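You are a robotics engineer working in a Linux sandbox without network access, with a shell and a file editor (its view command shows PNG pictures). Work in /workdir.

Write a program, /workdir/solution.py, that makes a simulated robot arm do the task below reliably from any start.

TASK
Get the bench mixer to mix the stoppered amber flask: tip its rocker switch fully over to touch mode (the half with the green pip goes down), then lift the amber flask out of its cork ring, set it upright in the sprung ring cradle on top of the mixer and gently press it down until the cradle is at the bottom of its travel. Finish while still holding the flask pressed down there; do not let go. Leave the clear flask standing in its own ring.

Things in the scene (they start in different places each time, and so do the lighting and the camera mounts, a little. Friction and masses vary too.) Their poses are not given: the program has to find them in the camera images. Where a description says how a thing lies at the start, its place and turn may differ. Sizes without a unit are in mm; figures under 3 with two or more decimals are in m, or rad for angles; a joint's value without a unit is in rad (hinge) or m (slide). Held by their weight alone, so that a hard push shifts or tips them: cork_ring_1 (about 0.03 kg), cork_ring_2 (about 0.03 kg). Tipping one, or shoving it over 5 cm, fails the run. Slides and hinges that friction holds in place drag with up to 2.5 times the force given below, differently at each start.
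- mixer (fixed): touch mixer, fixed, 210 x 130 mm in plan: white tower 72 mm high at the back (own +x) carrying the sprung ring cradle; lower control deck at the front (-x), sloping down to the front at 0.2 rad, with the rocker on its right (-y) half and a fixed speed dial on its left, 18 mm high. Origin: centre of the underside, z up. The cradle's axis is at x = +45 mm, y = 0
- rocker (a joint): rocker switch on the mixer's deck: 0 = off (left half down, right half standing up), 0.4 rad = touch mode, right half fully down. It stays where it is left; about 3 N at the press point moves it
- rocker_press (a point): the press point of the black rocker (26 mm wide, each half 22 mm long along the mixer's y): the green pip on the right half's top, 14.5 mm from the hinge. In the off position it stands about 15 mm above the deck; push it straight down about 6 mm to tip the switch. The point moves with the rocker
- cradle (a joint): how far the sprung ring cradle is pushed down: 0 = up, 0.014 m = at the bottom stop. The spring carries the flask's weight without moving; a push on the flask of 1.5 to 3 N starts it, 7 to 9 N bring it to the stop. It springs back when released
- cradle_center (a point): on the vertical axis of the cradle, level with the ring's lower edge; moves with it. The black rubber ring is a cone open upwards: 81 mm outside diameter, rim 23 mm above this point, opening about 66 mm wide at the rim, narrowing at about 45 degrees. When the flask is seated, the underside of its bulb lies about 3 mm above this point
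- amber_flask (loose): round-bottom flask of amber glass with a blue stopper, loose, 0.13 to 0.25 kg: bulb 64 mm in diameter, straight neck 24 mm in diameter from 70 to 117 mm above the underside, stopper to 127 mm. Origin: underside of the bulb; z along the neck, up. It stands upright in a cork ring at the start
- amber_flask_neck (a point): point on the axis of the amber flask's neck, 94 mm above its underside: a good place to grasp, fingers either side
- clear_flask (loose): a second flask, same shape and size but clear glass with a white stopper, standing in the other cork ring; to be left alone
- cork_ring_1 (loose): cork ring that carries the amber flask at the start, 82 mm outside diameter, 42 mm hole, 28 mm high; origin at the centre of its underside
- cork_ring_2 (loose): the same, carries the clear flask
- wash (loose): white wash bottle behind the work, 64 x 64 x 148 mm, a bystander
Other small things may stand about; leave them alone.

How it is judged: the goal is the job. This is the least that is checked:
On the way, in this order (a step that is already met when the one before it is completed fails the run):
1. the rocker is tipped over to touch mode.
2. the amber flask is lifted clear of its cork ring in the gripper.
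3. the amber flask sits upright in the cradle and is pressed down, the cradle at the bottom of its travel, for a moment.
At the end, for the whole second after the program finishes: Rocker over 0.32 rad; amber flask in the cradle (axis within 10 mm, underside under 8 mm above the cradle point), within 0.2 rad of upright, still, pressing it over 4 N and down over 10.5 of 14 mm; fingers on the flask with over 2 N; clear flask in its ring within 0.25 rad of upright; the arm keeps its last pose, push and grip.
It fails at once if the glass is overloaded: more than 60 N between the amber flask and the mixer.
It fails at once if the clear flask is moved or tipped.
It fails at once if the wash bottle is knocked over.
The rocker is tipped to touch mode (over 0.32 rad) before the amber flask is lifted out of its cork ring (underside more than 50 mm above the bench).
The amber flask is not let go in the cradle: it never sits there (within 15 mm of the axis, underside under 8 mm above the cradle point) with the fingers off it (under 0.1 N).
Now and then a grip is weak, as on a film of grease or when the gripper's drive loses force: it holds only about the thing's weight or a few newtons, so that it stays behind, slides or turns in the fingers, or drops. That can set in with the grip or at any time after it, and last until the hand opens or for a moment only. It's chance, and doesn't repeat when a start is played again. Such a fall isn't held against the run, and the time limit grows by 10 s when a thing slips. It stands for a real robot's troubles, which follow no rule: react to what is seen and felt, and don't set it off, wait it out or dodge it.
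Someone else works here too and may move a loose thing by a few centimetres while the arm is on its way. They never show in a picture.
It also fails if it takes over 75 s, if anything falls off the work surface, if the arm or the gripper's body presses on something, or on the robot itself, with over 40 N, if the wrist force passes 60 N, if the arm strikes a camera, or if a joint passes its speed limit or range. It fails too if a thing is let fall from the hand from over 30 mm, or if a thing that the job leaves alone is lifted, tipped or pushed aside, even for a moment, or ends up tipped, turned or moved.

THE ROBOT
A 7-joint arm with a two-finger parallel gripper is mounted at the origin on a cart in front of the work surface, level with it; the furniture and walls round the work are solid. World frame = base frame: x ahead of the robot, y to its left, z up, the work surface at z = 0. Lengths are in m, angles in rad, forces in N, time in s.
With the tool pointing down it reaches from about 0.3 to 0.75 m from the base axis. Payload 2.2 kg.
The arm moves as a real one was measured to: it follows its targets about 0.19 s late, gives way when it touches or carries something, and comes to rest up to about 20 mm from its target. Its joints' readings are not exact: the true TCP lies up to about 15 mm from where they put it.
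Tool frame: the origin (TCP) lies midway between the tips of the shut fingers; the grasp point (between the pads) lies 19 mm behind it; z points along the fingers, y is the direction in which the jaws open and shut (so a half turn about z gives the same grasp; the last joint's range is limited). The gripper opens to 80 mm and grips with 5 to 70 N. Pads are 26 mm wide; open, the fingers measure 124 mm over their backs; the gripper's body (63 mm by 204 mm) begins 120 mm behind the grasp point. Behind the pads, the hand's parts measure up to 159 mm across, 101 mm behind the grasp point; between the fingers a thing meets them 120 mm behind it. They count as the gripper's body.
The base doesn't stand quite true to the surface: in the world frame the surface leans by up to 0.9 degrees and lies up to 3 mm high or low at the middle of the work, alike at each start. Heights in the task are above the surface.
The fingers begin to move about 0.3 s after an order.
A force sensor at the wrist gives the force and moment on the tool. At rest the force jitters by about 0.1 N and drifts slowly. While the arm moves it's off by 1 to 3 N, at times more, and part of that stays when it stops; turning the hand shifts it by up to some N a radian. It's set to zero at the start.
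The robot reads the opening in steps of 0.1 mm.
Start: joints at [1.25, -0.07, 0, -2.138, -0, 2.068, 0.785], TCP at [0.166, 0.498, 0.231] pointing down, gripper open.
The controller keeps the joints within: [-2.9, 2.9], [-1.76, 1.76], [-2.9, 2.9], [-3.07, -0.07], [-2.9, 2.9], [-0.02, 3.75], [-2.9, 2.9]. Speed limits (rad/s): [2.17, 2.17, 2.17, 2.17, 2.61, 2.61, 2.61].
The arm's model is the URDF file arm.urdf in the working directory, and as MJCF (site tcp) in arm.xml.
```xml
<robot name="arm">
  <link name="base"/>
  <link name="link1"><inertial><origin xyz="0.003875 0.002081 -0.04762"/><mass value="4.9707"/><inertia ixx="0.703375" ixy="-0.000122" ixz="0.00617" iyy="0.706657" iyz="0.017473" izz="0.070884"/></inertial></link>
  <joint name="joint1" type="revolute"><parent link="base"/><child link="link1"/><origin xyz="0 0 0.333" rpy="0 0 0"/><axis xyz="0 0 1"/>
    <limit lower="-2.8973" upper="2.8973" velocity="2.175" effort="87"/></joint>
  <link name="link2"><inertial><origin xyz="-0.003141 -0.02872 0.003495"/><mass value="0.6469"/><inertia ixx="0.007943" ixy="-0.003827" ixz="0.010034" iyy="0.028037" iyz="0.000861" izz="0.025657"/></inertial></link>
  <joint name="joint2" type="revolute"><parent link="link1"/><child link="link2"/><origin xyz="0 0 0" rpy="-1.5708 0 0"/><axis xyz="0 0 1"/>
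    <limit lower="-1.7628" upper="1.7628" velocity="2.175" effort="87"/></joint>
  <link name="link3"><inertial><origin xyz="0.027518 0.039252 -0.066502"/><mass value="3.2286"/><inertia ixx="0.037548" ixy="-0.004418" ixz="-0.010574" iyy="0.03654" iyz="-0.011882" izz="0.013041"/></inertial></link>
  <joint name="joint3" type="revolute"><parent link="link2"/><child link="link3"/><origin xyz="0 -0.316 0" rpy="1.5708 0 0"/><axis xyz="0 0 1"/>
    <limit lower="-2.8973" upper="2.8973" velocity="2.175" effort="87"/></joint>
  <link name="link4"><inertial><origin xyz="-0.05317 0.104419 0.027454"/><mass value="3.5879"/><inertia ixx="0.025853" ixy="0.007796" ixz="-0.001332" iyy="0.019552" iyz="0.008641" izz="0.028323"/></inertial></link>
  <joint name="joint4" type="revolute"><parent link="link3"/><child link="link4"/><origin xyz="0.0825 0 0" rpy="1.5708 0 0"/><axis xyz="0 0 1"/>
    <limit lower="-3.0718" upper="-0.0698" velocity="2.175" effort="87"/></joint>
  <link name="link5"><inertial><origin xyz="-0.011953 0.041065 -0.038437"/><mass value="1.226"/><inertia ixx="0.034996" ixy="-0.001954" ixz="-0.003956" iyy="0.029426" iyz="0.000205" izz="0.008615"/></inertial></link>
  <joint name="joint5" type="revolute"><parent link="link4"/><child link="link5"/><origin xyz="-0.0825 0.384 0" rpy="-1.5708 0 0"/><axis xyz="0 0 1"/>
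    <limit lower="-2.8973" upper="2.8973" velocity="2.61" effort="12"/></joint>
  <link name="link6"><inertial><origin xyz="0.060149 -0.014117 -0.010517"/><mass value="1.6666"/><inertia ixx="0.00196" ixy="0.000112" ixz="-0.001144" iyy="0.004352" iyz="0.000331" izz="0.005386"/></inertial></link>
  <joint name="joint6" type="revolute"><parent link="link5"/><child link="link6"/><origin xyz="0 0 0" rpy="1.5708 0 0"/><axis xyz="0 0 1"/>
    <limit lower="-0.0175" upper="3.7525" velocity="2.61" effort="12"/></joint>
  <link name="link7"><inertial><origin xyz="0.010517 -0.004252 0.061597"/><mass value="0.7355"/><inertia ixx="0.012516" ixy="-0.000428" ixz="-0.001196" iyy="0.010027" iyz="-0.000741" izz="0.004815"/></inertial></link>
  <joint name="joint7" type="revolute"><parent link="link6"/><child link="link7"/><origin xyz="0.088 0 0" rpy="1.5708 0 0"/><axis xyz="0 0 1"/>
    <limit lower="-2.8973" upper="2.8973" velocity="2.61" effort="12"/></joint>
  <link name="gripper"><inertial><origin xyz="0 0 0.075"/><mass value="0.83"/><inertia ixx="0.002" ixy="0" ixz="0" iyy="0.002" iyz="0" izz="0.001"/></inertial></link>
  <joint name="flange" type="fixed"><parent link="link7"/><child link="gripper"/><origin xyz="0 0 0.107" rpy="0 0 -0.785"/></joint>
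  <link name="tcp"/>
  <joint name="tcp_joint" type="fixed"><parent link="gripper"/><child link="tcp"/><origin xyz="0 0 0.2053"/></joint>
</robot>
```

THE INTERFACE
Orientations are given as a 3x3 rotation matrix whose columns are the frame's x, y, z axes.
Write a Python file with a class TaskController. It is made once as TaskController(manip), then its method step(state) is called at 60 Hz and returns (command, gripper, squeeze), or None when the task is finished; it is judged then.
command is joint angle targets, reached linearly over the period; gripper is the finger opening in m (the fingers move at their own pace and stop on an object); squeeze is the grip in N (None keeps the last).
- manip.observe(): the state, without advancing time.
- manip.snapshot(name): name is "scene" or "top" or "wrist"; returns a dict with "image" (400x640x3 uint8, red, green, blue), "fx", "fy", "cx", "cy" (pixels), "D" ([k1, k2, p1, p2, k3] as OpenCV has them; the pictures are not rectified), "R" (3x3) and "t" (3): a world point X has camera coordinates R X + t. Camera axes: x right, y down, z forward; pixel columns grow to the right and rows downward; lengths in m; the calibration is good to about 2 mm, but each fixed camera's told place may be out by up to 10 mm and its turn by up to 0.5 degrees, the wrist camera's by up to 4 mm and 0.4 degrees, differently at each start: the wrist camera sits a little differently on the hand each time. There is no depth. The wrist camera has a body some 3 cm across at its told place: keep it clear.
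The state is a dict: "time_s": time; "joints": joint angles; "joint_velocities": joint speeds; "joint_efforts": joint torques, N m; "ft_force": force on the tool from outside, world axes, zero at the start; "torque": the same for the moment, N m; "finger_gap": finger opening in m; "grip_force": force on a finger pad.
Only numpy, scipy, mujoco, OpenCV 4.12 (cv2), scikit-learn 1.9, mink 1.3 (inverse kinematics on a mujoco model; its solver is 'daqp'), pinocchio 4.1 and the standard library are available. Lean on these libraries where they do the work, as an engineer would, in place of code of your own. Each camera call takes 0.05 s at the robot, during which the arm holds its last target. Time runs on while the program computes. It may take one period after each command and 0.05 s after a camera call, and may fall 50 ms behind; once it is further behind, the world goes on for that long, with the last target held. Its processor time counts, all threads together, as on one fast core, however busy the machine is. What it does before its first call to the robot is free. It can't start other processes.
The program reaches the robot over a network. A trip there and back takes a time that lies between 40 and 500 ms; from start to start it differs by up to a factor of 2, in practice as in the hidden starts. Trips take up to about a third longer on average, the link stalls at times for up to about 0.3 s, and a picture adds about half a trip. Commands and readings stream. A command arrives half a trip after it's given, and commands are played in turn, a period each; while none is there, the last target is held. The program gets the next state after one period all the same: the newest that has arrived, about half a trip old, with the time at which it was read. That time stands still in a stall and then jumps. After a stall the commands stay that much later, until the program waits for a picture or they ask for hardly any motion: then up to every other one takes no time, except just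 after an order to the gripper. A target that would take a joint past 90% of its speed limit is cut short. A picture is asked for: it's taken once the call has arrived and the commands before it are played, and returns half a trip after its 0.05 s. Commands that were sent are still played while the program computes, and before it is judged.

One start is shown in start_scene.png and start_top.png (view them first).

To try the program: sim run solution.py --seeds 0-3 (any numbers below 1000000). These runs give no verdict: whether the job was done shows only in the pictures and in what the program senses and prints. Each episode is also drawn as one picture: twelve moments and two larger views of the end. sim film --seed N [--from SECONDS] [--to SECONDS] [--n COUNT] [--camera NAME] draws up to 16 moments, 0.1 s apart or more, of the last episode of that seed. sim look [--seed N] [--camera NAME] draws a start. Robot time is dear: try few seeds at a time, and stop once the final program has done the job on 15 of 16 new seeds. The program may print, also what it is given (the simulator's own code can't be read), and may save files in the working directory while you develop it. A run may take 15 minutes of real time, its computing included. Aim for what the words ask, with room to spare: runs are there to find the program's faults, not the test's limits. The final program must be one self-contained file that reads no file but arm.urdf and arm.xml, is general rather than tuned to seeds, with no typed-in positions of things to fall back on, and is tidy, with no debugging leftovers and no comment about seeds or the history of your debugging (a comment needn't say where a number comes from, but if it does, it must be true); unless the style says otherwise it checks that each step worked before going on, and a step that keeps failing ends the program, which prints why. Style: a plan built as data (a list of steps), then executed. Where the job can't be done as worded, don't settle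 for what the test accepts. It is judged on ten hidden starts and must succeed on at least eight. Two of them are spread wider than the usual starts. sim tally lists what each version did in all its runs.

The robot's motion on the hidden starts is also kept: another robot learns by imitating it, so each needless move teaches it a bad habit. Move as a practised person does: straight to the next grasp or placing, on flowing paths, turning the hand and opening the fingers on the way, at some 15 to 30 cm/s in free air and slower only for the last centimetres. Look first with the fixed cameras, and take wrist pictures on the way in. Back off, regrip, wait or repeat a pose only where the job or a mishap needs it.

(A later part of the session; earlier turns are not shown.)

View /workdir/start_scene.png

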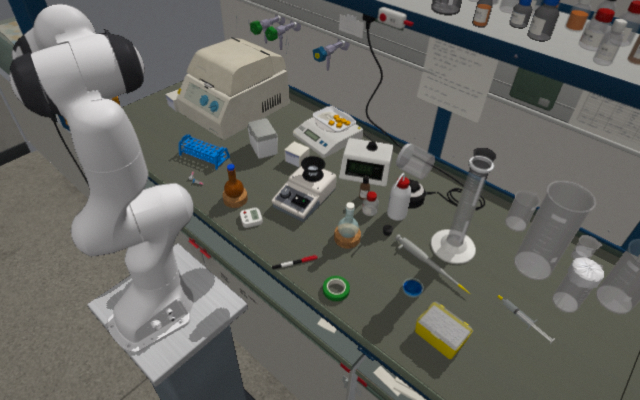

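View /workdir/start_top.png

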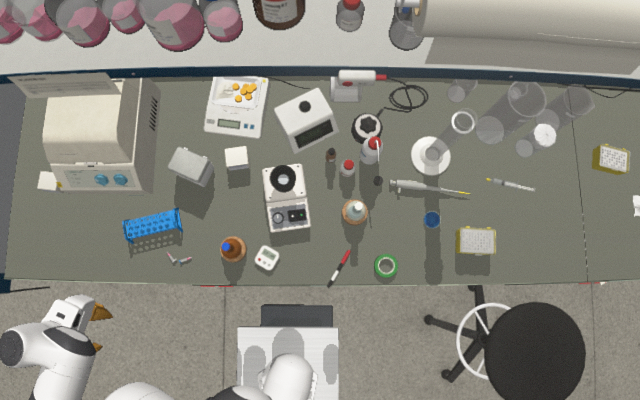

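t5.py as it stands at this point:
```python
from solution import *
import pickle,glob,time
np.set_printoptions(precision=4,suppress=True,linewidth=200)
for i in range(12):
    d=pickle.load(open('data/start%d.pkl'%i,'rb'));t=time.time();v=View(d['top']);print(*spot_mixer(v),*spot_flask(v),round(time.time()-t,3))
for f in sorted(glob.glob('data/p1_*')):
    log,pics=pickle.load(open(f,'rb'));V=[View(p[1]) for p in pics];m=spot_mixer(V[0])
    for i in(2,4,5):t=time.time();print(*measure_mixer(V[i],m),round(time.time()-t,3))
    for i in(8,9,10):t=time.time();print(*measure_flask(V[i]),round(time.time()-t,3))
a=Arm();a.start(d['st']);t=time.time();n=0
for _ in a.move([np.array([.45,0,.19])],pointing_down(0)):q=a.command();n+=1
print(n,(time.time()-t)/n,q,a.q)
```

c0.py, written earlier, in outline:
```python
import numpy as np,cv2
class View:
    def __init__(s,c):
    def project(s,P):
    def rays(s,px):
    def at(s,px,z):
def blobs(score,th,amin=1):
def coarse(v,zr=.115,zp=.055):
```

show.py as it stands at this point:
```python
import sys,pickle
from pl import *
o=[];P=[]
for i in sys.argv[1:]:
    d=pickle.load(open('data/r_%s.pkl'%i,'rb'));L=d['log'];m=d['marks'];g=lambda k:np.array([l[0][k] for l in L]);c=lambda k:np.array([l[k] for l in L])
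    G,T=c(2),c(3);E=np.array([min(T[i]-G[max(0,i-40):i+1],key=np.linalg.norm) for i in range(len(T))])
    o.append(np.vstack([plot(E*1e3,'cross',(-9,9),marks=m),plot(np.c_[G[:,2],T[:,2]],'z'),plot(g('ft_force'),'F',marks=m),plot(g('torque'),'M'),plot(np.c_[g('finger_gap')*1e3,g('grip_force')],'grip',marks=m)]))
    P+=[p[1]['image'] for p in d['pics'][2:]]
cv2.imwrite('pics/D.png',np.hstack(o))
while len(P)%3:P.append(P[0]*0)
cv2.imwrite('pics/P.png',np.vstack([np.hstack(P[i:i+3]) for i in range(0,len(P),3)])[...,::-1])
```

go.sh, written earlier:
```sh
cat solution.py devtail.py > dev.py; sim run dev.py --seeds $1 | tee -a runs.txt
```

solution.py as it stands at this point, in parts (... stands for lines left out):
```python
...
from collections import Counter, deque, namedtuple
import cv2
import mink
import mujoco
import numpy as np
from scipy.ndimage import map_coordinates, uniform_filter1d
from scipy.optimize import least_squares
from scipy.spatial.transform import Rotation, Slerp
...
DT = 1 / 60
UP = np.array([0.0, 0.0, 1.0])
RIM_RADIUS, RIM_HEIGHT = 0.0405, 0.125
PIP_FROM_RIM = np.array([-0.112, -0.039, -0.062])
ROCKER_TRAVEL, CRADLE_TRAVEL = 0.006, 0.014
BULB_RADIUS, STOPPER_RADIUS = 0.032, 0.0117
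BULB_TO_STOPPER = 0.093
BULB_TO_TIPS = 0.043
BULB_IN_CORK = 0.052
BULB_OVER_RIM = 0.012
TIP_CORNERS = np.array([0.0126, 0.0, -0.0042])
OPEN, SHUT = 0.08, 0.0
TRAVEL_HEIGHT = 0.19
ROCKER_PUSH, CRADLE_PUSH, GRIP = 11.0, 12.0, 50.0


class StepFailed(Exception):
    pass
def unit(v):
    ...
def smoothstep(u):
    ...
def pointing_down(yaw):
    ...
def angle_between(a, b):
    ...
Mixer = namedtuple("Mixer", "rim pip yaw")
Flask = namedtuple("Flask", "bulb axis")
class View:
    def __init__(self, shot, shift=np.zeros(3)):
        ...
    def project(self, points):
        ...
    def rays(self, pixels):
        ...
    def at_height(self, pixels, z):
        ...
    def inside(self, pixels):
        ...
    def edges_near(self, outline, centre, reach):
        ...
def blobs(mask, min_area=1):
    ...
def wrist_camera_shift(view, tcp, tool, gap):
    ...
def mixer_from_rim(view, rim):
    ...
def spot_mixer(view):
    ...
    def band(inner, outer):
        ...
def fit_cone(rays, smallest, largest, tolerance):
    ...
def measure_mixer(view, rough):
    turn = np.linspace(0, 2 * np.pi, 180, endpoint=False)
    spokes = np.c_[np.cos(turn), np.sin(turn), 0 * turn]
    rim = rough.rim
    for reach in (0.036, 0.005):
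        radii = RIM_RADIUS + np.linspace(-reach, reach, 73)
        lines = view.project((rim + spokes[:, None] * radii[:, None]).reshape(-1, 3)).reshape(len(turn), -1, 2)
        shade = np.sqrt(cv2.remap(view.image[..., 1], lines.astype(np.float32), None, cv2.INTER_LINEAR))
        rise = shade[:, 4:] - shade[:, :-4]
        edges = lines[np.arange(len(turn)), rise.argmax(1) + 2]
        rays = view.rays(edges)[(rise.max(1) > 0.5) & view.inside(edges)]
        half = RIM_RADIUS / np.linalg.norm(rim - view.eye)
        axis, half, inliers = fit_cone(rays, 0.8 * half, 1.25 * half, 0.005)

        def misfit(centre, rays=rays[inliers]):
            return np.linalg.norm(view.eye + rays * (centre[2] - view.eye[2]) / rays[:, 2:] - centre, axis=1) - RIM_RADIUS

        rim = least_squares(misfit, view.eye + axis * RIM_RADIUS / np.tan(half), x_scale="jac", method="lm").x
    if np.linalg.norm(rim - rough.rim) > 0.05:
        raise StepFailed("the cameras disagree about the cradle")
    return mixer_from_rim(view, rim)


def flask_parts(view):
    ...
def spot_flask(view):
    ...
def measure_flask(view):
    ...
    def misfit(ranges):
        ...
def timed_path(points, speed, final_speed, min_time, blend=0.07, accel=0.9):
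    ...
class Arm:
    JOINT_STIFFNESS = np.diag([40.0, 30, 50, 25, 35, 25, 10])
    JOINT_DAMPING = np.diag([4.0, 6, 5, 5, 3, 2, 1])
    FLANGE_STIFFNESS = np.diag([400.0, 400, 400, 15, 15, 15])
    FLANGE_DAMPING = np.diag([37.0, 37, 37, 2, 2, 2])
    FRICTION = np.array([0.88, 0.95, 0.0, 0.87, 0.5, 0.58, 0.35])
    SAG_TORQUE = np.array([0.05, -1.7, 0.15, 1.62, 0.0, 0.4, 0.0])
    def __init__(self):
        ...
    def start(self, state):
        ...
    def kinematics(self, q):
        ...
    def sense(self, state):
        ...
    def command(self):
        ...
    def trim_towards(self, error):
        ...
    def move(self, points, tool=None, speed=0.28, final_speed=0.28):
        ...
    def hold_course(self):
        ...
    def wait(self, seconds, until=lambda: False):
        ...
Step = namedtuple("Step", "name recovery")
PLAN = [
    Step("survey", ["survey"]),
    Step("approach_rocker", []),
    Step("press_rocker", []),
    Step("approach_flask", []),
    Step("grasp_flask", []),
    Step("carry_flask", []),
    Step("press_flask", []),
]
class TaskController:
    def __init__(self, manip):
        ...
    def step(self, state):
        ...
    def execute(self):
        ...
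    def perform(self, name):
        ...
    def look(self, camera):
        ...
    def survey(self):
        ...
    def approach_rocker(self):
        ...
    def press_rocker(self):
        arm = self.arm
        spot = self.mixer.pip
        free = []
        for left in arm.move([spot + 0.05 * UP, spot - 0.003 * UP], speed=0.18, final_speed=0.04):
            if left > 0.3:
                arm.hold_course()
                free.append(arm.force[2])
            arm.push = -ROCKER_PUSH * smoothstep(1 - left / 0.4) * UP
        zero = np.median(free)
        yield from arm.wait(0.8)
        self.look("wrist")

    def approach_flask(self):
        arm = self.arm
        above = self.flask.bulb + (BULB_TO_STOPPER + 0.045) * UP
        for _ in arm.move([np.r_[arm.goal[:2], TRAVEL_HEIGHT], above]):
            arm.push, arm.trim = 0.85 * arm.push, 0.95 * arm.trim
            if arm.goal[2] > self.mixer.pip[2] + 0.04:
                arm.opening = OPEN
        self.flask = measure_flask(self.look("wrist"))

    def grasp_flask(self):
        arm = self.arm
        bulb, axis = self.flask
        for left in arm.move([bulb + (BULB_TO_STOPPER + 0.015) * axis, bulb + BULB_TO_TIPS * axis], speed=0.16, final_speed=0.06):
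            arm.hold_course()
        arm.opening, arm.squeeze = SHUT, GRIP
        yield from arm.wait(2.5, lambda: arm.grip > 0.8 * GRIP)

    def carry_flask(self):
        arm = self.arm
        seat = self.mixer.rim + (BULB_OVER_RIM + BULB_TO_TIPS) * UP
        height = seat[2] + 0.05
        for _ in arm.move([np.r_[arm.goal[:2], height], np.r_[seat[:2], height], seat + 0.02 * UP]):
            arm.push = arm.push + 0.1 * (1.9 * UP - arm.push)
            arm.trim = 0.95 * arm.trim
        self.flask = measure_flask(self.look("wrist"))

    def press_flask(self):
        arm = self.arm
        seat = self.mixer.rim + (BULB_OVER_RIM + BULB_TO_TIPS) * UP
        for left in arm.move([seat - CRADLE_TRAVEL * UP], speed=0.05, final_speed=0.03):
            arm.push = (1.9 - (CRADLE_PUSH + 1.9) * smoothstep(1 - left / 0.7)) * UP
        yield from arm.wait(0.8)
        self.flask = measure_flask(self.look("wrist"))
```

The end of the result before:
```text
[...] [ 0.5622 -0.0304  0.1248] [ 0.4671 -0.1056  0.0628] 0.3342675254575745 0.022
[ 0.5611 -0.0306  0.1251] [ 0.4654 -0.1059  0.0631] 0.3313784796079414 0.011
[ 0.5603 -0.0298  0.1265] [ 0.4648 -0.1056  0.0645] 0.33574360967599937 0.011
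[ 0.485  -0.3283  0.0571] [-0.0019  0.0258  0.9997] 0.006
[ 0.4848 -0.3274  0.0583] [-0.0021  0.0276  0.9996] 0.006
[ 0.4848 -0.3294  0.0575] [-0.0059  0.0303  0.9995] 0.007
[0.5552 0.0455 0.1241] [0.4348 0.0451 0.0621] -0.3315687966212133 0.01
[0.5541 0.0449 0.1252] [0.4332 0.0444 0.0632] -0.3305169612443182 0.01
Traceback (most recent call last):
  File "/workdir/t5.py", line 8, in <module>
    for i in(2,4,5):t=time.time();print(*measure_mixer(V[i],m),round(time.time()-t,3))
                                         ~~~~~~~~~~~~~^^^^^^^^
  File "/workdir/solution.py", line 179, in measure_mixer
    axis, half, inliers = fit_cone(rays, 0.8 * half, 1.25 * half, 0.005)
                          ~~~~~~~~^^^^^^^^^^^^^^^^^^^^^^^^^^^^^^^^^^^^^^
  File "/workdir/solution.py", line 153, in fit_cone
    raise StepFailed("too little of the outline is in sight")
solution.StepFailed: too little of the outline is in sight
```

```bash
cd /workdir; sed -i 's/None, cv2.INTER_LINEAR))/None, cv2.INTER_LINEAR,\n                                  borderMode=cv2.BORDER_REPLICATE))/' solution.py; python t5.py | tail -7 && bash go.sh 0-1
```

```text
[0.5552 0.0455 0.1241] [0.4348 0.0451 0.0621] -0.3315687966212133 0.01
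[0.5541 0.0449 0.1252] [0.4332 0.0444 0.0632] -0.3305169612443182 0.01
[0.5528 0.0451 0.1275] [0.4325 0.0444 0.0655] -0.32926874977732623 0.01
[0.471  0.2557 0.053 ] [-0.0134 -0.0046  0.9999] 0.005
[0.4703 0.2552 0.054 ] [-0.0105 -0.0043  0.9999] 0.005
[0.4706 0.2548 0.0553] [-0.01   -0.0036  0.9999] 0.006
155 0.00015988349914550782 (array([-0.012 , -0.2424,  0.0093, -2.4252,  0.0031,  2.2026,  0.7682]), 0.08, 20.0) [ 0.0003 -0.2492 -0.     -2.4436 -0.      2.1944  0.7853]
seed 0: stopped at 4.01 s: the force at the wrist passed 60 N (4.01 s)
  peaks (forces smoothed over 0.04 s; joint_speed as a share of its limit): {'wrist_N': 88.11, 'joint_speed': 0.71}
  printed:
    ID 297193 [-0.0009 -0.0015  0.0001]
      0.0 survey           tcp [0.1648 0.496  0.2265] err [ 0.  0. -0.] F [-0.1  0.  -0.1] gap 80.5 grip 0 [0.5486 0.0451 0.125 ] [0.4328 0.048  0.063 ] -0.35978734212862823
      3.1 approach_rocker  tcp [0.4514 0.0413 0.1797] err [-0.1  0.4 -0.3] F [ 2.1 -4.4  1. ] gap 0.4 grip 0 [0.5555 0.0454 0.1247] [0.4347 0.0449 0.0627] -0.33095213724086514
      3.9 press_rocker     tcp [0.4411 0.0416 0.1074] err [ 6.4 -3.3 47.7] F [ 4.1 -3.6  4.5] gap 0.4 grip 0 [0.5555 0.0454 0.1247] [0.4347 0.0449 0.0627] -0.33095213724086514
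seed 1: stopped at 4.21 s: the force at the wrist passed 60 N (4.21 s)
  peaks (forces smoothed over 0.04 s; joint_speed as a share of its limit): {'wrist_N': 100.81, 'joint_speed': 0.72}
  printed:
    ID 551620 [ 0.0027 -0.0009  0.0015]
      0.0 survey           tcp [0.1648 0.496  0.2265] err [0. 0. 0.] F [-0.1 -0.1 -0.1] gap 80.5 grip 0 [ 0.5437 -0.0151  0.125 ] [ 0.4532 -0.0878  0.063 ] 0.3417717664528037
      3.4 approach_rocker  tcp [ 0.4722 -0.0805  0.1797] err [ 0.1  0.6 -0.3] F [-1.3 -0.7 -1. ] gap 0.4 grip 0 [ 0.5624 -0.0329  0.1233] [ 0.4667 -0.1084  0.0613] 0.3330412486335852
      4.1 press_rocker     tcp [ 0.4699 -0.0938  0.1123] err [ 3.2 14.6 54. ] F [-1.1  1.8  5.7] gap 0.4 grip 0 [ 0.5624 -0.0329  0.1233] [ 0.4667 -0.1084  0.0613] 0.3330412486335852
seed 0 drawn, picture: /workdir/pics/film_16_0.png
seed 1 drawn, picture: /workdir/pics/film_16_1.png
2 run
```

```bash
cd /workdir; ls data | grep r_; sim film --seed 1 --from 3.7 --to 4.3 --n 6; sim film --seed 0 --from 3.5 --to 4.1 --n 6 --camera wrist
```

View /workdir/pics/film_16_1.png

```text
picture: /workdir/pics/part_0_1.png
picture: /workdir/pics/part_1_0.png
```

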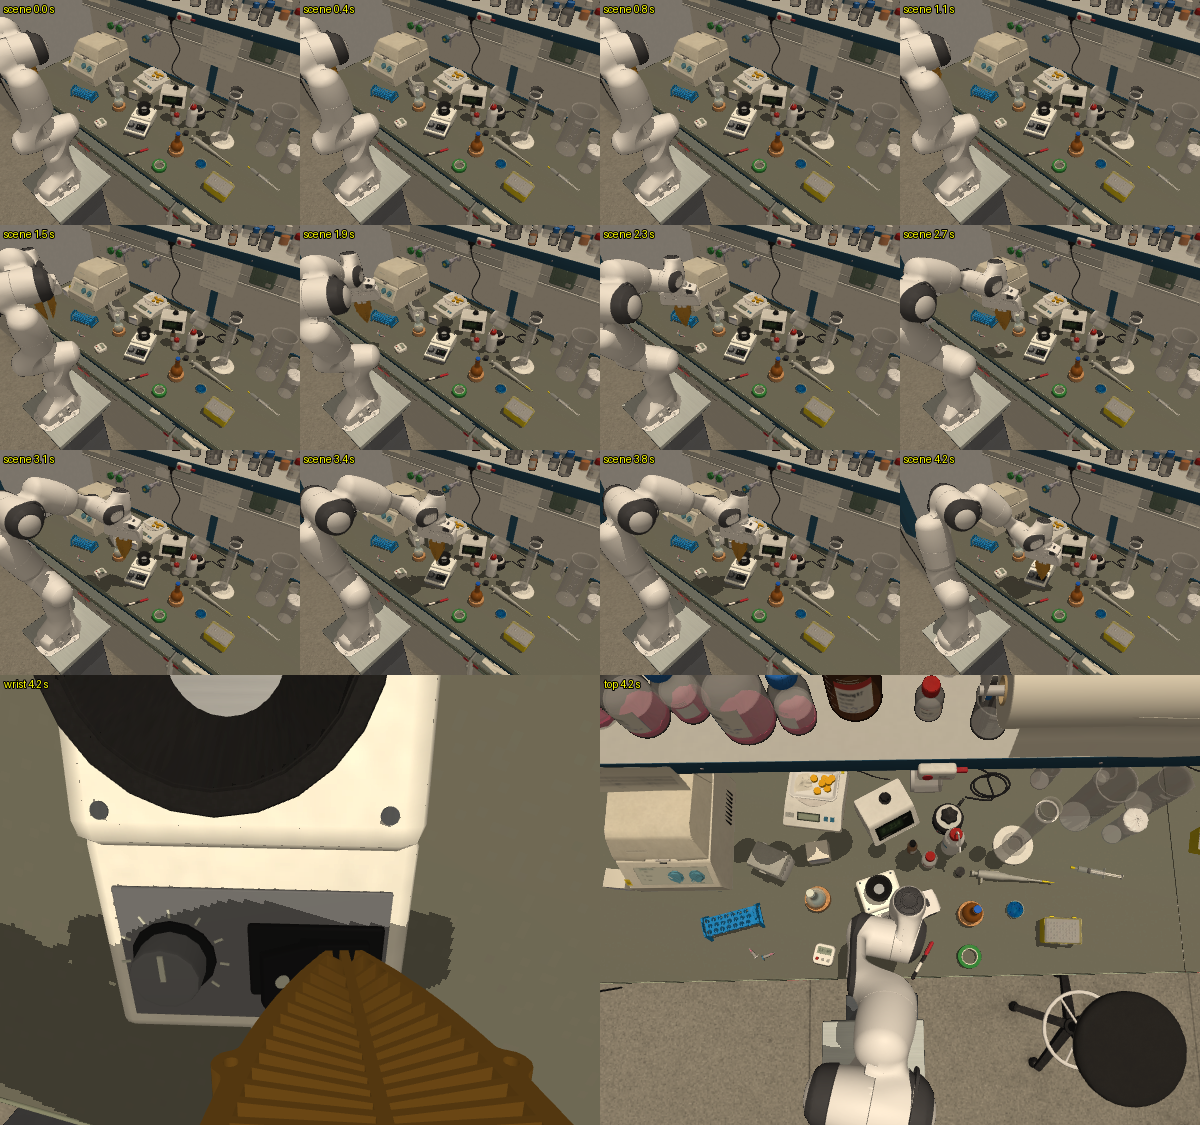

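View /workdir/pics/part_1_0.png

```bash
cd /workdir; cat > t6.py <<'E'
from solution import *
import pickle,glob
np.set_printoptions(precision=4,suppress=True,linewidth=200)
d=pickle.load(open('data/start0.pkl','rb'));a=Arm();a.start(d['st'])
for _ in a.move([np.array([.4514,.0413,.18])],pointing_down(-.35)):a.command()
spot=np.array([.4347,.0449,.0627])
for i,left in enumerate(a.move([spot+.05*UP,spot-.003*UP],speed=.18,final_speed=.04)):
    c=a.command()[0]
    if i%5==0:print(i,round(left,2),a.goal,a.kinematics(a.q)[0],a.kinematics(c)[0])
# bundle adjustment of the mixer with free camera poses
import c0
init={0:dict(g=(371,204),w=(332,200),s1=(241,108),s2=(393,110)),1:dict(g=(353,208),w=(315,204),s1=(222,115),s2=(374,116))}
far={0:{8:dict(g=(107,119),w=(76,117),s2=(104,28)),9:dict(g=(77,122),w=(42,119))},1:{8:dict(g=(593,137),w=(556,135),s1=(497,47),s2=(631,48)),9:dict(w=(590,139),s1=(527,37)),10:dict(g=(624,223),w=(591,203),s1=(593,76))}}
for k,f in enumerate(sorted(glob.glob('data/p1_*'))):
    log,pics=pickle.load(open(f,'rb'));V=[c0.View(p[1]) for p in pics]
    for i,o in far[k].items():
      for n,p in o.items():
        A=0;B=0
        for v,px in((V[4],init[k][n]),(V[i],p)):
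            r=v.rays(px)[0];M=np.eye(3)-np.outer(r,r);A=A+M;B=B+M@v.eye
        print(k,i,n,np.linalg.solve(A,B))
E
python t6.py
```

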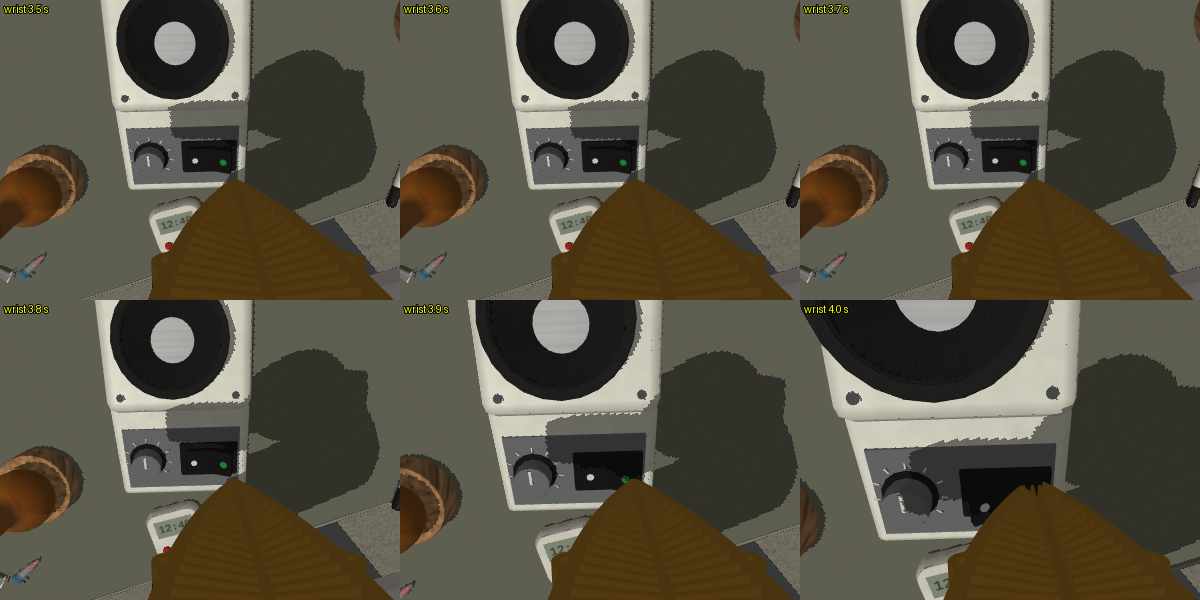

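```text
0 1.42 [0.4514 0.0413 0.18  ] [0.4514 0.0414 0.18  ] [0.4619 0.041  0.1856]
5 1.33 [0.4513 0.0413 0.1795] [0.4513 0.0413 0.1798] [0.4607 0.0402 0.1819]
10 1.25 [0.4505 0.0415 0.1764] [0.4509 0.0414 0.1778] [0.4547 0.0406 0.1712]
15 1.17 [0.4486 0.0419 0.1686] [0.4494 0.0417 0.172 ] [0.4492 0.0426 0.1561]
20 1.08 [0.4457 0.0425 0.1564] [0.4469 0.0423 0.1614] [0.4458 0.0454 0.1419]
25 1.0 [0.4427 0.0432 0.142 ] [0.4439 0.0429 0.1478] [0.444  0.0467 0.1283]
30 0.92 [0.44   0.0438 0.1273] [0.4411 0.0435 0.1332] [0.4427 0.0474 0.1144]
35 0.83 [0.4378 0.0442 0.1127] [0.4387 0.0441 0.1185] [0.4417 0.0479 0.1008]
40 0.75 [0.4363 0.0446 0.0993] [0.4369 0.0444 0.1046] [0.4414 0.0482 0.0905]
45 0.67 [0.4354 0.0448 0.0883] [0.4357 0.0447 0.0926] [0.4414 0.0484 0.0839]
50 0.58 [0.4349 0.0449 0.0803] [0.4351 0.0448 0.0834] [0.4411 0.0486 0.0797]
55 0.5 [0.4348 0.0449 0.0751] [0.4348 0.0449 0.0771] [0.4408 0.0486 0.0757]
60 0.42 [0.4347 0.0449 0.0713] [0.4347 0.0449 0.0728] [0.4405 0.0486 0.0714]
65 0.33 [0.4347 0.0449 0.068 ] [0.4347 0.0449 0.0693] [0.4403 0.0485 0.0667]
70 0.25 [0.4347 0.0449 0.0646] [0.4347 0.0449 0.066 ] [0.4403 0.0485 0.0632]
75 0.17 [0.4347 0.0449 0.0618] [0.4347 0.0449 0.0628] [0.4404 0.0486 0.0626]
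80 0.08 [0.4347 0.0449 0.0601] [0.4347 0.0449 0.0607] [0.4403 0.0486 0.0628]
85 0.0 [0.4347 0.0449 0.0597] [0.4347 0.0449 0.0598] [0.4402 0.0486 0.0632]
0 8 g [ 0.4638 -0.1066  0.0632]
0 8 w [ 0.4553 -0.0792  0.056 ]
0 8 s2 [ 0.5318 -0.0948  0.0713]
0 9 g [ 0.4636 -0.1065  0.0644]
0 9 w [ 0.4554 -0.0791  0.0577]
1 8 g [0.4346 0.0445 0.0622]
1 8 w [0.4449 0.0707 0.0574]
1 8 s1 [0.5291 0.1082 0.0714]
1 8 s2 [0.4952 0.011  0.069 ]
1 9 w [0.445  0.0704 0.0586]
1 9 s1 [0.5287 0.1079 0.0729]
1 10 g [0.4353 0.0445 0.0649]
1 10 w [0.4458 0.0705 0.0601]
1 10 s1 [0.5302 0.1081 0.0738]
```

```bash
cd /workdir; python - <<'E'
s=open('solution.py').read()
for l in ["            arm.push = -ROCKER_PUSH * smoothstep(1 - left / 0.4) * UP\n","                arm.opening = OPEN\n","final_speed=0.06):\n            arm.hold_course()\n","            arm.trim = 0.95 * arm.trim\n","smoothstep(1 - left / 0.7)) * UP\n"]:
    assert s.count(l)==1,l
    s=s.replace(l,l+"            yield\n")
s=s.replace('''            arm.push = -ROCKER_PUSH * smoothstep(1 - left / 0.4) * UP
            yield
''','''            arm.push = -3 * max(0, 1 - left / 0.2) * UP
            yield
        while arm.push[2] > -ROCKER_PUSH:
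            arm.push = arm.push - 20 * DT * UP
            yield
''').replace("speed=0.18, final_speed=0.04","speed=0.18, final_speed=0.03").replace("left / 0.7","left / 1.0")
open('solution.py','w').write(s)
E
grep -n -A9 "in arm.move" solution.py | grep -c yield; bash go.sh 0
```

```text
8
seed 0: ran (16.79 s)
  peaks (forces smoothed over 0.04 s; joint_speed as a share of its limit): {'wrist_N': 14.8, 'joint_speed': 0.31}
  printed:
    ID 297193 [-0.0009 -0.0015  0.0001]
      0.0 survey           tcp [0.1648 0.496  0.2265] err [ 0.  0. -0.] F [-0.1  0.  -0.1] gap 80.5 grip 0 [0.5486 0.0451 0.125 ] [0.4328 0.048  0.063 ] -0.35978734212862823
      3.1 approach_rocker  tcp [0.4514 0.0413 0.1797] err [-0.1  0.4 -0.3] F [ 2.1 -4.4  1. ] gap 0.4 grip 0 [0.5555 0.0454 0.1247] [0.4347 0.0449 0.0627] -0.33095213724086514
      6.2 press_rocker     tcp [0.4361 0.0455 0.0623] err [1.4 0.6 2.6] F [ 1.1 -4.6 13.6] gap 0.4 grip 7 [0.5555 0.0454 0.1247] [0.4347 0.0449 0.0627] -0.33095213724086514
      8.2 approach_flask   tcp [0.4697 0.2553 0.1891] err [ 0.4 -0.2 -0.9] F [ 1.  -2.1  0.4] gap 80.0 grip 0 [0.472  0.2556 0.0533] [-0.0112 -0.0044  0.9999]
     10.9 grasp_flask      tcp [0.4719 0.2564 0.0953] err [ 0.4  0.9 -1. ] F [ 2.  -3.3  0.2] gap 21.2 grip 50 [0.472  0.2556 0.0533] [-0.0112 -0.0044  0.9999]
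     12.7 carry_flask      tcp [0.5569 0.0454 0.1995] err [ 1.5  0.  -0.3] F [ 1.8 -4.8 -0.5] gap 21.2 grip 50 [0.5557 0.0453 0.158 ] [-0.0082 -0.0092  0.9999]
     15.1 press_flask      tcp [0.555  0.0434 0.1575] err [-0.5 -2.  -8.3] F [ 1.5 -3.5 11.7] gap 19.9 grip 50 [0.5537 0.0432 0.123 ] [ 0.0057 -0.0134  0.9999]
seed 0 drawn, picture: /workdir/pics/film_17_0.png
1 run
```

```bash
cd /workdir; python show.py 297193
```

View /workdir/pics/D.png

View /workdir/pics/P.png

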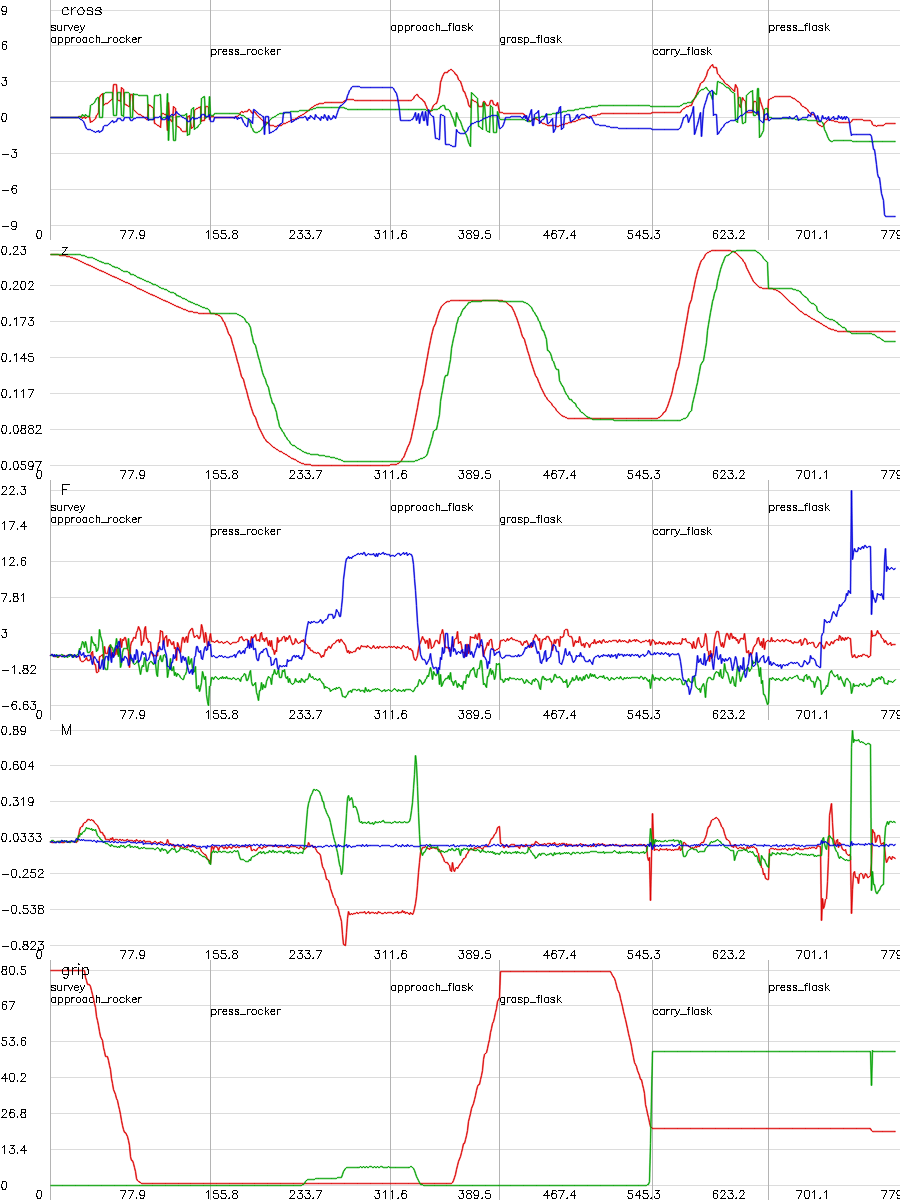

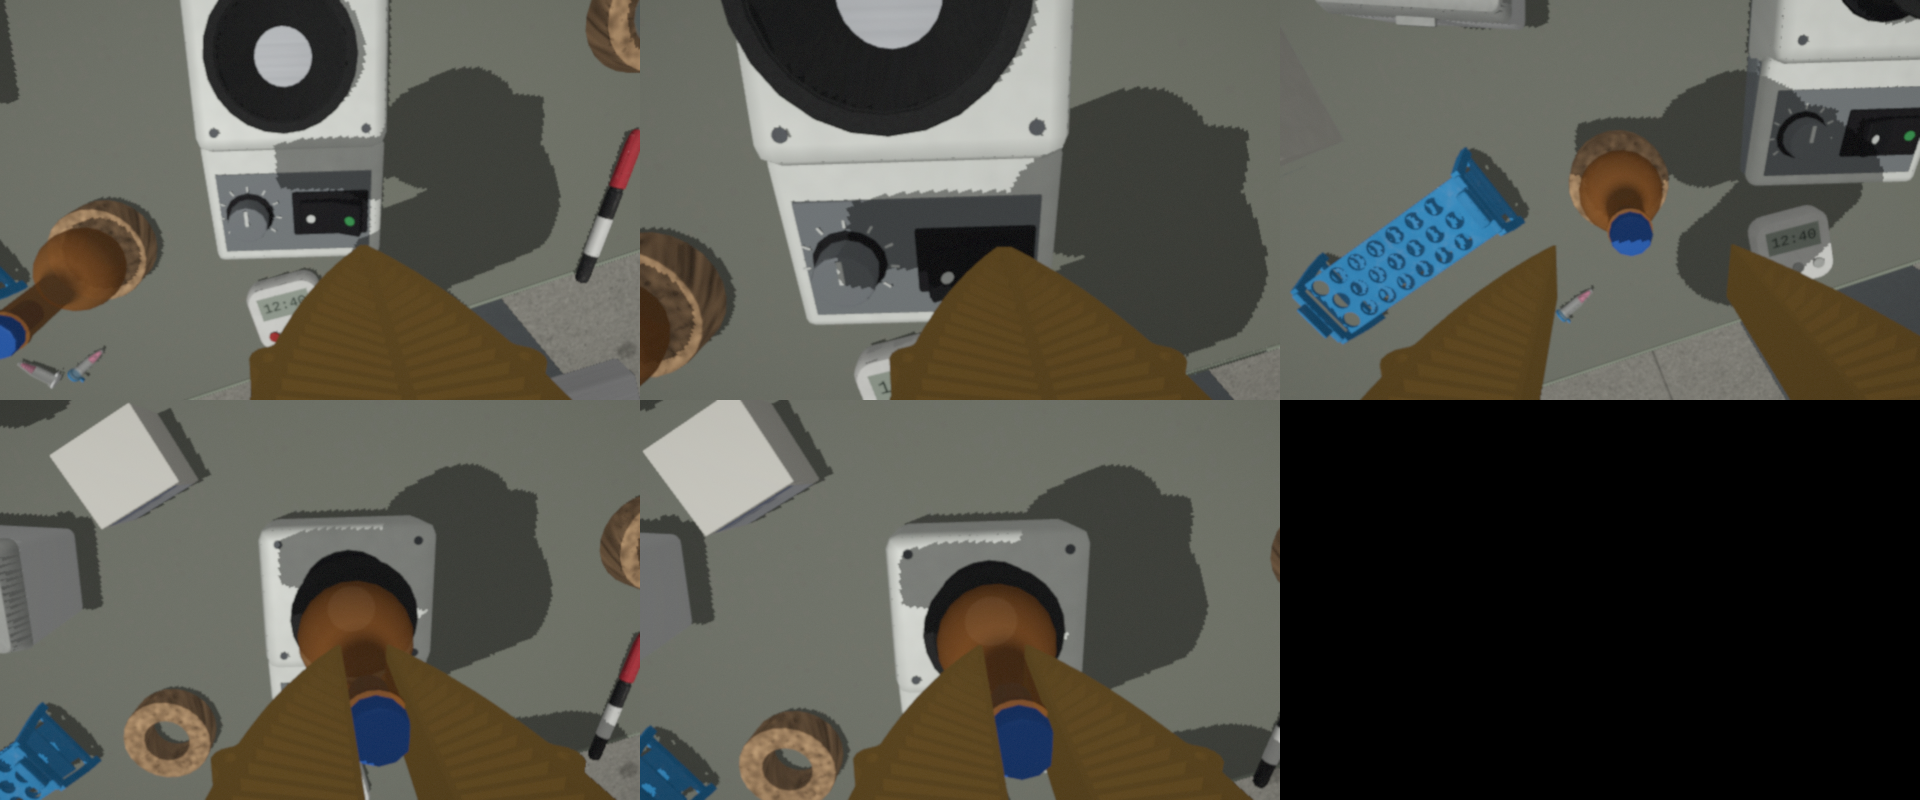

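```bash
cd /workdir; python - <<'E'
s=open('solution.py').read()
s=s.replace("OPEN, SHUT = 0.08, 0.0","OPEN, SHUT = 0.064, 0.0").replace("(BULB_TO_STOPPER + 0.045) * UP\n","(BULB_TO_STOPPER + 0.045) * UP - 0.015 * arm.goal_tool[:, 0]\n")
s=s.replace('''            arm.hold_course()
            yield
        arm.opening, arm.squeeze = SHUT, GRIP
''','''            arm.hold_course()
            if left < 0.45:
                arm.opening, arm.squeeze = SHUT, GRIP
            yield
''').replace("spot = self.mixer.pip\n","spot = self.mixer.pip - 0.003 * arm.goal_tool[:, 0] - 0.0 * arm.goal_tool[:, 1]\n").replace("self.mixer.pip[2] + 0.04","self.mixer.pip[2] + 0.02")
open('solution.py','w').write(s)
E
bash go.sh 1-6 | grep -v drawn
```

```text
seed 1: ran (16.32 s)
  peaks (forces smoothed over 0.04 s; joint_speed as a share of its limit): {'wrist_N': 14.55, 'joint_speed': 0.34}
  printed:
    ID 551620 [ 0.0027 -0.0009  0.0015]
      0.0 survey           tcp [0.1648 0.496  0.2265] err [0. 0. 0.] F [-0.1 -0.1 -0.1] gap 80.5 grip 0 [ 0.5437 -0.0151  0.125 ] [ 0.4532 -0.0878  0.063 ] 0.3417717664528037
      3.4 approach_rocker  tcp [ 0.4722 -0.0805  0.1797] err [ 0.1  0.6 -0.3] F [-1.3 -0.7 -1. ] gap 0.4 grip 0 [ 0.5624 -0.0329  0.1233] [ 0.4667 -0.1084  0.0613] 0.3330412486335852
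      6.4 press_rocker     tcp [ 0.4656 -0.1108  0.0627] err [ 1.7 -1.4  4.4] F [-2.4 -0.2 14.6] gap 0.4 grip 7 [ 0.5624 -0.0329  0.1233] [ 0.4667 -0.1084  0.0613] 0.3330412486335852
      8.4 approach_flask   tcp [ 0.4623 -0.3088  0.189 ] err [ 1.   0.3 -1. ] F [-2.2 -1.1  0.4] gap 64.0 grip 0 [ 0.486  -0.3299  0.0566] [-0.0015  0.0269  0.9996]
     10.4 grasp_flask      tcp [ 0.4863 -0.3291  0.0981] err [ 0.4 -0.4 -1.5] F [-1.4 -0.   0.4] gap 21.3 grip 50 [ 0.486  -0.3299  0.0566] [-0.0015  0.0269  0.9996]
     12.4 carry_flask      tcp [ 0.5633 -0.0322  0.196 ] err [ 0.8  0.6 -2.3] F [-0.6  0.9 -1.9] gap 21.3 grip 50 [ 0.5554 -0.0371  0.1586] [0.0966 0.0467 0.9942]
     14.7 press_flask      tcp [ 0.5634 -0.033   0.1626] err [ 1.  -0.1 -1.7] F [-3.  -1.4 14.3] gap 21.3 grip 50 [ 0.5489 -0.0451  0.0963] [0.0057 0.0264 0.9996]
seed 2: ran (16.98 s)
  peaks (forces smoothed over 0.04 s; joint_speed as a share of its limit): {'wrist_N': 13.88, 'joint_speed': 0.3}
  printed:
    ID 622990 [-0.0007 -0.0017 -0.0014]
      0.0 survey           tcp [0.1648 0.496  0.2265] err [ 0. -0. -0.] F [0.  0.1 0. ] gap 80.5 grip 0 [0.5974 0.0437 0.125 ] [0.4828 0.0402 0.063 ] -0.30490127119379445
      3.2 approach_rocker  tcp [0.5023 0.0345 0.1793] err [ 0.4  0.3 -0.7] F [-0.7 -1.5  0.1] gap 0.4 grip 0 [0.6025 0.0399 0.1238] [0.4815 0.0329 0.0618] -0.2772669949597431
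      6.5 press_rocker     tcp [0.4795 0.0332 0.0615] err [ 0.8 -0.6  2.7] F [-1.4 -2.6 13.9] gap 0.4 grip 7 [0.6025 0.0399 0.1238] [0.4815 0.0329 0.0618] -0.2772669949597431
      8.6 approach_flask   tcp [ 0.4889 -0.1924  0.1891] err [ 0.9  0.4 -0.9] F [ 0.4 -1.7 -0.6] gap 64.0 grip 0 [ 0.5002 -0.2091  0.056 ] [-0.0067  0.0238  0.9997]
     10.8 grasp_flask      tcp [ 0.5003 -0.2088  0.0979] err [ 0.4 -0.7 -1.1] F [-0.7 -0.1  0.3] gap 21.3 grip 50 [ 0.5002 -0.2091  0.056 ] [-0.0067  0.0238  0.9997]
     12.8 carry_flask      tcp [0.6038 0.0404 0.1978] err [ 1.3  0.5 -1. ] F [ 0.4  0.1 -0. ] gap 21.3 grip 50 [0.6016 0.0401 0.1576] [-0.0125 -0.0019  0.9999]
     15.1 press_flask      tcp [0.6025 0.0391 0.1631] err [-0.  -0.8 -1.7] F [-1.  -1.6 12.8] gap 21.3 grip 50 [0.6007 0.039  0.1232] [ 0.0008 -0.0031  1.    ]
seed 3: ran (13.93 s)
  peaks (forces smoothed over 0.04 s; joint_speed as a share of its limit): {'wrist_N': 14.79, 'joint_speed': 0.31}
  printed:
    ID 202399 [0.0002 0.0005 0.0022]
      0.0 survey           tcp [0.1648 0.496  0.2265] err [ 0. -0. -0.] F [-0. -0. -0.] gap 80.5 grip 0 [0.5757 0.0604 0.125 ] [0.4699 0.0165 0.063 ] 0.0583155385404058
      3.1 approach_rocker  tcp [0.49   0.018  0.1795] err [ 0.2  0.4 -0.5] F [-0.1 -2.1 -0.6] gap 0.4 grip 0 [0.5888 0.0668 0.1223] [0.477  0.0191 0.0603] 0.06818496797637259
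      6.2 press_rocker     tcp [0.4752 0.0195 0.0615] err [1.2 0.5 4.2] F [-0.8 -2.3 14.5] gap 0.4 grip 7 [0.5888 0.0668 0.1223] [0.477  0.0191 0.0603] 0.06818496797637259
      8.2 approach_flask   tcp [ 0.4306 -0.2054  0.1894] err [ 0.9  0.5 -0.6] F [-0.  -2.   0.2] gap 64.0 grip 0 [ 0.4498 -0.2073  0.057 ] [-0.0085  0.019   0.9998]
     10.2 grasp_flask      tcp [ 0.4505 -0.2058  0.0995] err [ 1.1  0.6 -0.5] F [-0.  -0.7 -0.1] gap 21.2 grip 50 [ 0.4498 -0.2073  0.057 ] [-0.0085  0.019   0.9998]
     12.2 carry_flask      tcp [0.591  0.067  0.1999] err [2.2 0.2 2.6] F [0.8 0.2 1.2] gap 0.4 grip 0 [ 0.4498 -0.2073  0.057 ] [-0.0085  0.019   0.9998]
    carry_flask: the amber flask is not in sight
seed 4: ran (18.42 s)
  peaks (forces smoothed over 0.04 s; joint_speed as a share of its limit): {'wrist_N': 15.72, 'joint_speed': 0.34}
  printed:
    ID 777694 [ 0.0002  0.0023 -0.0016]
      0.0 survey           tcp [0.1648 0.496  0.2265] err [-0. -0. -0.] F [ 0.   0.  -0.1] gap 80.5 grip 0 [ 0.5721 -0.0764  0.125 ] [ 0.4579 -0.0808  0.063 ] -0.29710280337646516
      3.6 approach_rocker  tcp [ 0.4771 -0.0861  0.1796] err [ 0.   0.6 -0.4] F [0.8 1.8 0.5] gap 0.4 grip 0 [ 0.593  -0.0835  0.1238] [ 0.4723 -0.0906  0.0618] -0.2758703981454431
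      6.8 press_rocker     tcp [ 0.47   -0.0916  0.0627] err [ 0.5 -1.8  3.9] F [-0.7  1.2 14.4] gap 0.4 grip 7 [ 0.593  -0.0835  0.1238] [ 0.4723 -0.0906  0.0618] -0.2758703981454431
      9.5 approach_flask   tcp [0.3498 0.2793 0.1896] err [-0.1 -0.2 -0.4] F [ 0.8  2.6 -0.2] gap 64.0 grip 0 [0.3781 0.2777 0.0522] [-0.0095 -0.0043  0.9999]
     11.8 grasp_flask      tcp [0.3786 0.2771 0.095 ] err [ 0.9 -0.4 -0.2] F [0.3 1.6 0.2] gap 21.3 grip 50 [0.3781 0.2777 0.0522] [-0.0095 -0.0043  0.9999]
     14.2 carry_flask      tcp [ 0.5939 -0.0836  0.197 ] err [ 1.  -0.1 -1.8] F [ 1.6  1.1 -1. ] gap 21.2 grip 50 [ 0.591  -0.0837  0.1542] [ 0.002  -0.0076  1.    ]
     16.6 press_flask      tcp [ 0.5932 -0.0853  0.165 ] err [ 0.2 -1.8  0.3] F [-1.4  1.9 15.6] gap 21.2 grip 50 [ 0.5907 -0.0852  0.1226] [ 0.0117 -0.0118  0.9999]
seed 5: ran (15.93 s)
  peaks (forces smoothed over 0.04 s; joint_speed as a share of its limit): {'wrist_N': 14.11, 'joint_speed': 0.34}
  printed:
    ID 114724 [-0.0008  0.0037 -0.0012]
      0.0 survey           tcp [0.1648 0.496  0.2265] err [0. 0. 0.] F [ 0. -0.  0.] gap 80.5 grip 0 [ 0.5634 -0.035   0.125 ] [ 0.4511 -0.0568  0.063 ] -0.14343453935659484
      3.5 approach_rocker  tcp [ 0.4709 -0.0592  0.1796] err [ 0.1  0.5 -0.4] F [ 0.1 -1.6 -0.2] gap 0.4 grip 0 [ 0.5778 -0.0394  0.1241] [ 0.4586 -0.063   0.0621] -0.13967741581834675
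      6.7 press_rocker     tcp [ 0.4567 -0.0642  0.0626] err [ 1.1 -1.6  3.5] F [ 0.4 -1.3 14.2] gap 0.4 grip 7 [ 0.5778 -0.0394  0.1241] [ 0.4586 -0.063   0.0621] -0.13967741581834675
      8.3 approach_flask   tcp [ 0.4734 -0.1743  0.1893] err [ 0.8  0.6 -0.7] F [ 1.9 -0.8 -0.5] gap 63.9 grip 0 [ 0.4969 -0.1871  0.0566] [-0.0108  0.0212  0.9997]
     10.4 grasp_flask      tcp [ 0.497  -0.1866  0.0985] err [ 0.5 -0.4 -1.1] F [ 1.3 -0.3  0. ] gap 21.2 grip 50 [ 0.4969 -0.1871  0.0566] [-0.0108  0.0212  0.9997]
     12.0 carry_flask      tcp [ 0.5801 -0.0394  0.2017] err [ 2.3 -0.   2.6] F [ 2.2 -0.1  0.9] gap 0.4 grip 0 [ 0.4976 -0.1878  0.0546] [-0.0044  0.0032  1.    ]
     14.2 press_flask      tcp [ 0.5697 -0.0385  0.1392] err [ -8.1   1.  -25.9] F [ 1.5 -0.6  0. ] gap 0.4 grip 0 [ 0.4976 -0.1878  0.0546] [-0.0044  0.0032  1.    ]
    press_flask: the amber flask is not in sight
seed 6: ran (17.12 s)
  peaks (forces smoothed over 0.04 s; joint_speed as a share of its limit): {'wrist_N': 14.05, 'joint_speed': 0.34}
  printed:
    ID 858730 [-0.0011 -0.0002  0.0022]
      0.0 survey           tcp [0.1648 0.496  0.2265] err [-0.  0. -0.] F [-0.  0. -0.] gap 80.5 grip 0 [ 0.5439 -0.0181  0.125 ] [ 0.4335 -0.047   0.063 ] -0.07880326974324774
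      3.3 approach_rocker  tcp [ 0.4534 -0.0481  0.1797] err [-0.   0.5 -0.3] F [ 0.6 -1.4  0.5] gap 0.4 grip 0 [ 0.5573 -0.019   0.1246] [ 0.4402 -0.0505  0.0626] -0.07228961349070001
      6.7 press_rocker     tcp [ 0.4386 -0.0517  0.0626] err [ 1.4 -1.5  2.9] F [ 0.2 -2.1 13.7] gap 0.4 grip 7 [ 0.5573 -0.019   0.1246] [ 0.4402 -0.0505  0.0626] -0.07228961349070001
      8.8 approach_flask   tcp [ 0.4939 -0.2979  0.1888] err [ 0.8  0.2 -1.2] F [ 1.1 -2.5  1. ] gap 64.0 grip 0 [ 0.5113 -0.3079  0.0577] [-0.0069  0.0232  0.9997]
     10.9 grasp_flask      tcp [ 0.512  -0.3068  0.0994] err [ 1.   0.2 -1.3] F [ 0.6 -1.5  0.4] gap 21.3 grip 50 [ 0.5113 -0.3079  0.0577] [-0.0069  0.0232  0.9997]
     12.9 carry_flask      tcp [ 0.5576 -0.0177  0.1977] err [ 0.4  1.2 -2. ] F [-0.8 -1.7 -1.3] gap 21.3 grip 50 [ 0.5553 -0.0183  0.1573] [ 0.0001 -0.01    1.    ]
     15.4 press_flask      tcp [ 0.5581 -0.0199  0.1641] err [ 0.8 -1.  -1.5] F [-0.1 -3.2 14.2] gap 21.3 grip 50 [ 0.556  -0.0203  0.1235] [ 0.0065 -0.0106  0.9999]
6 run
```

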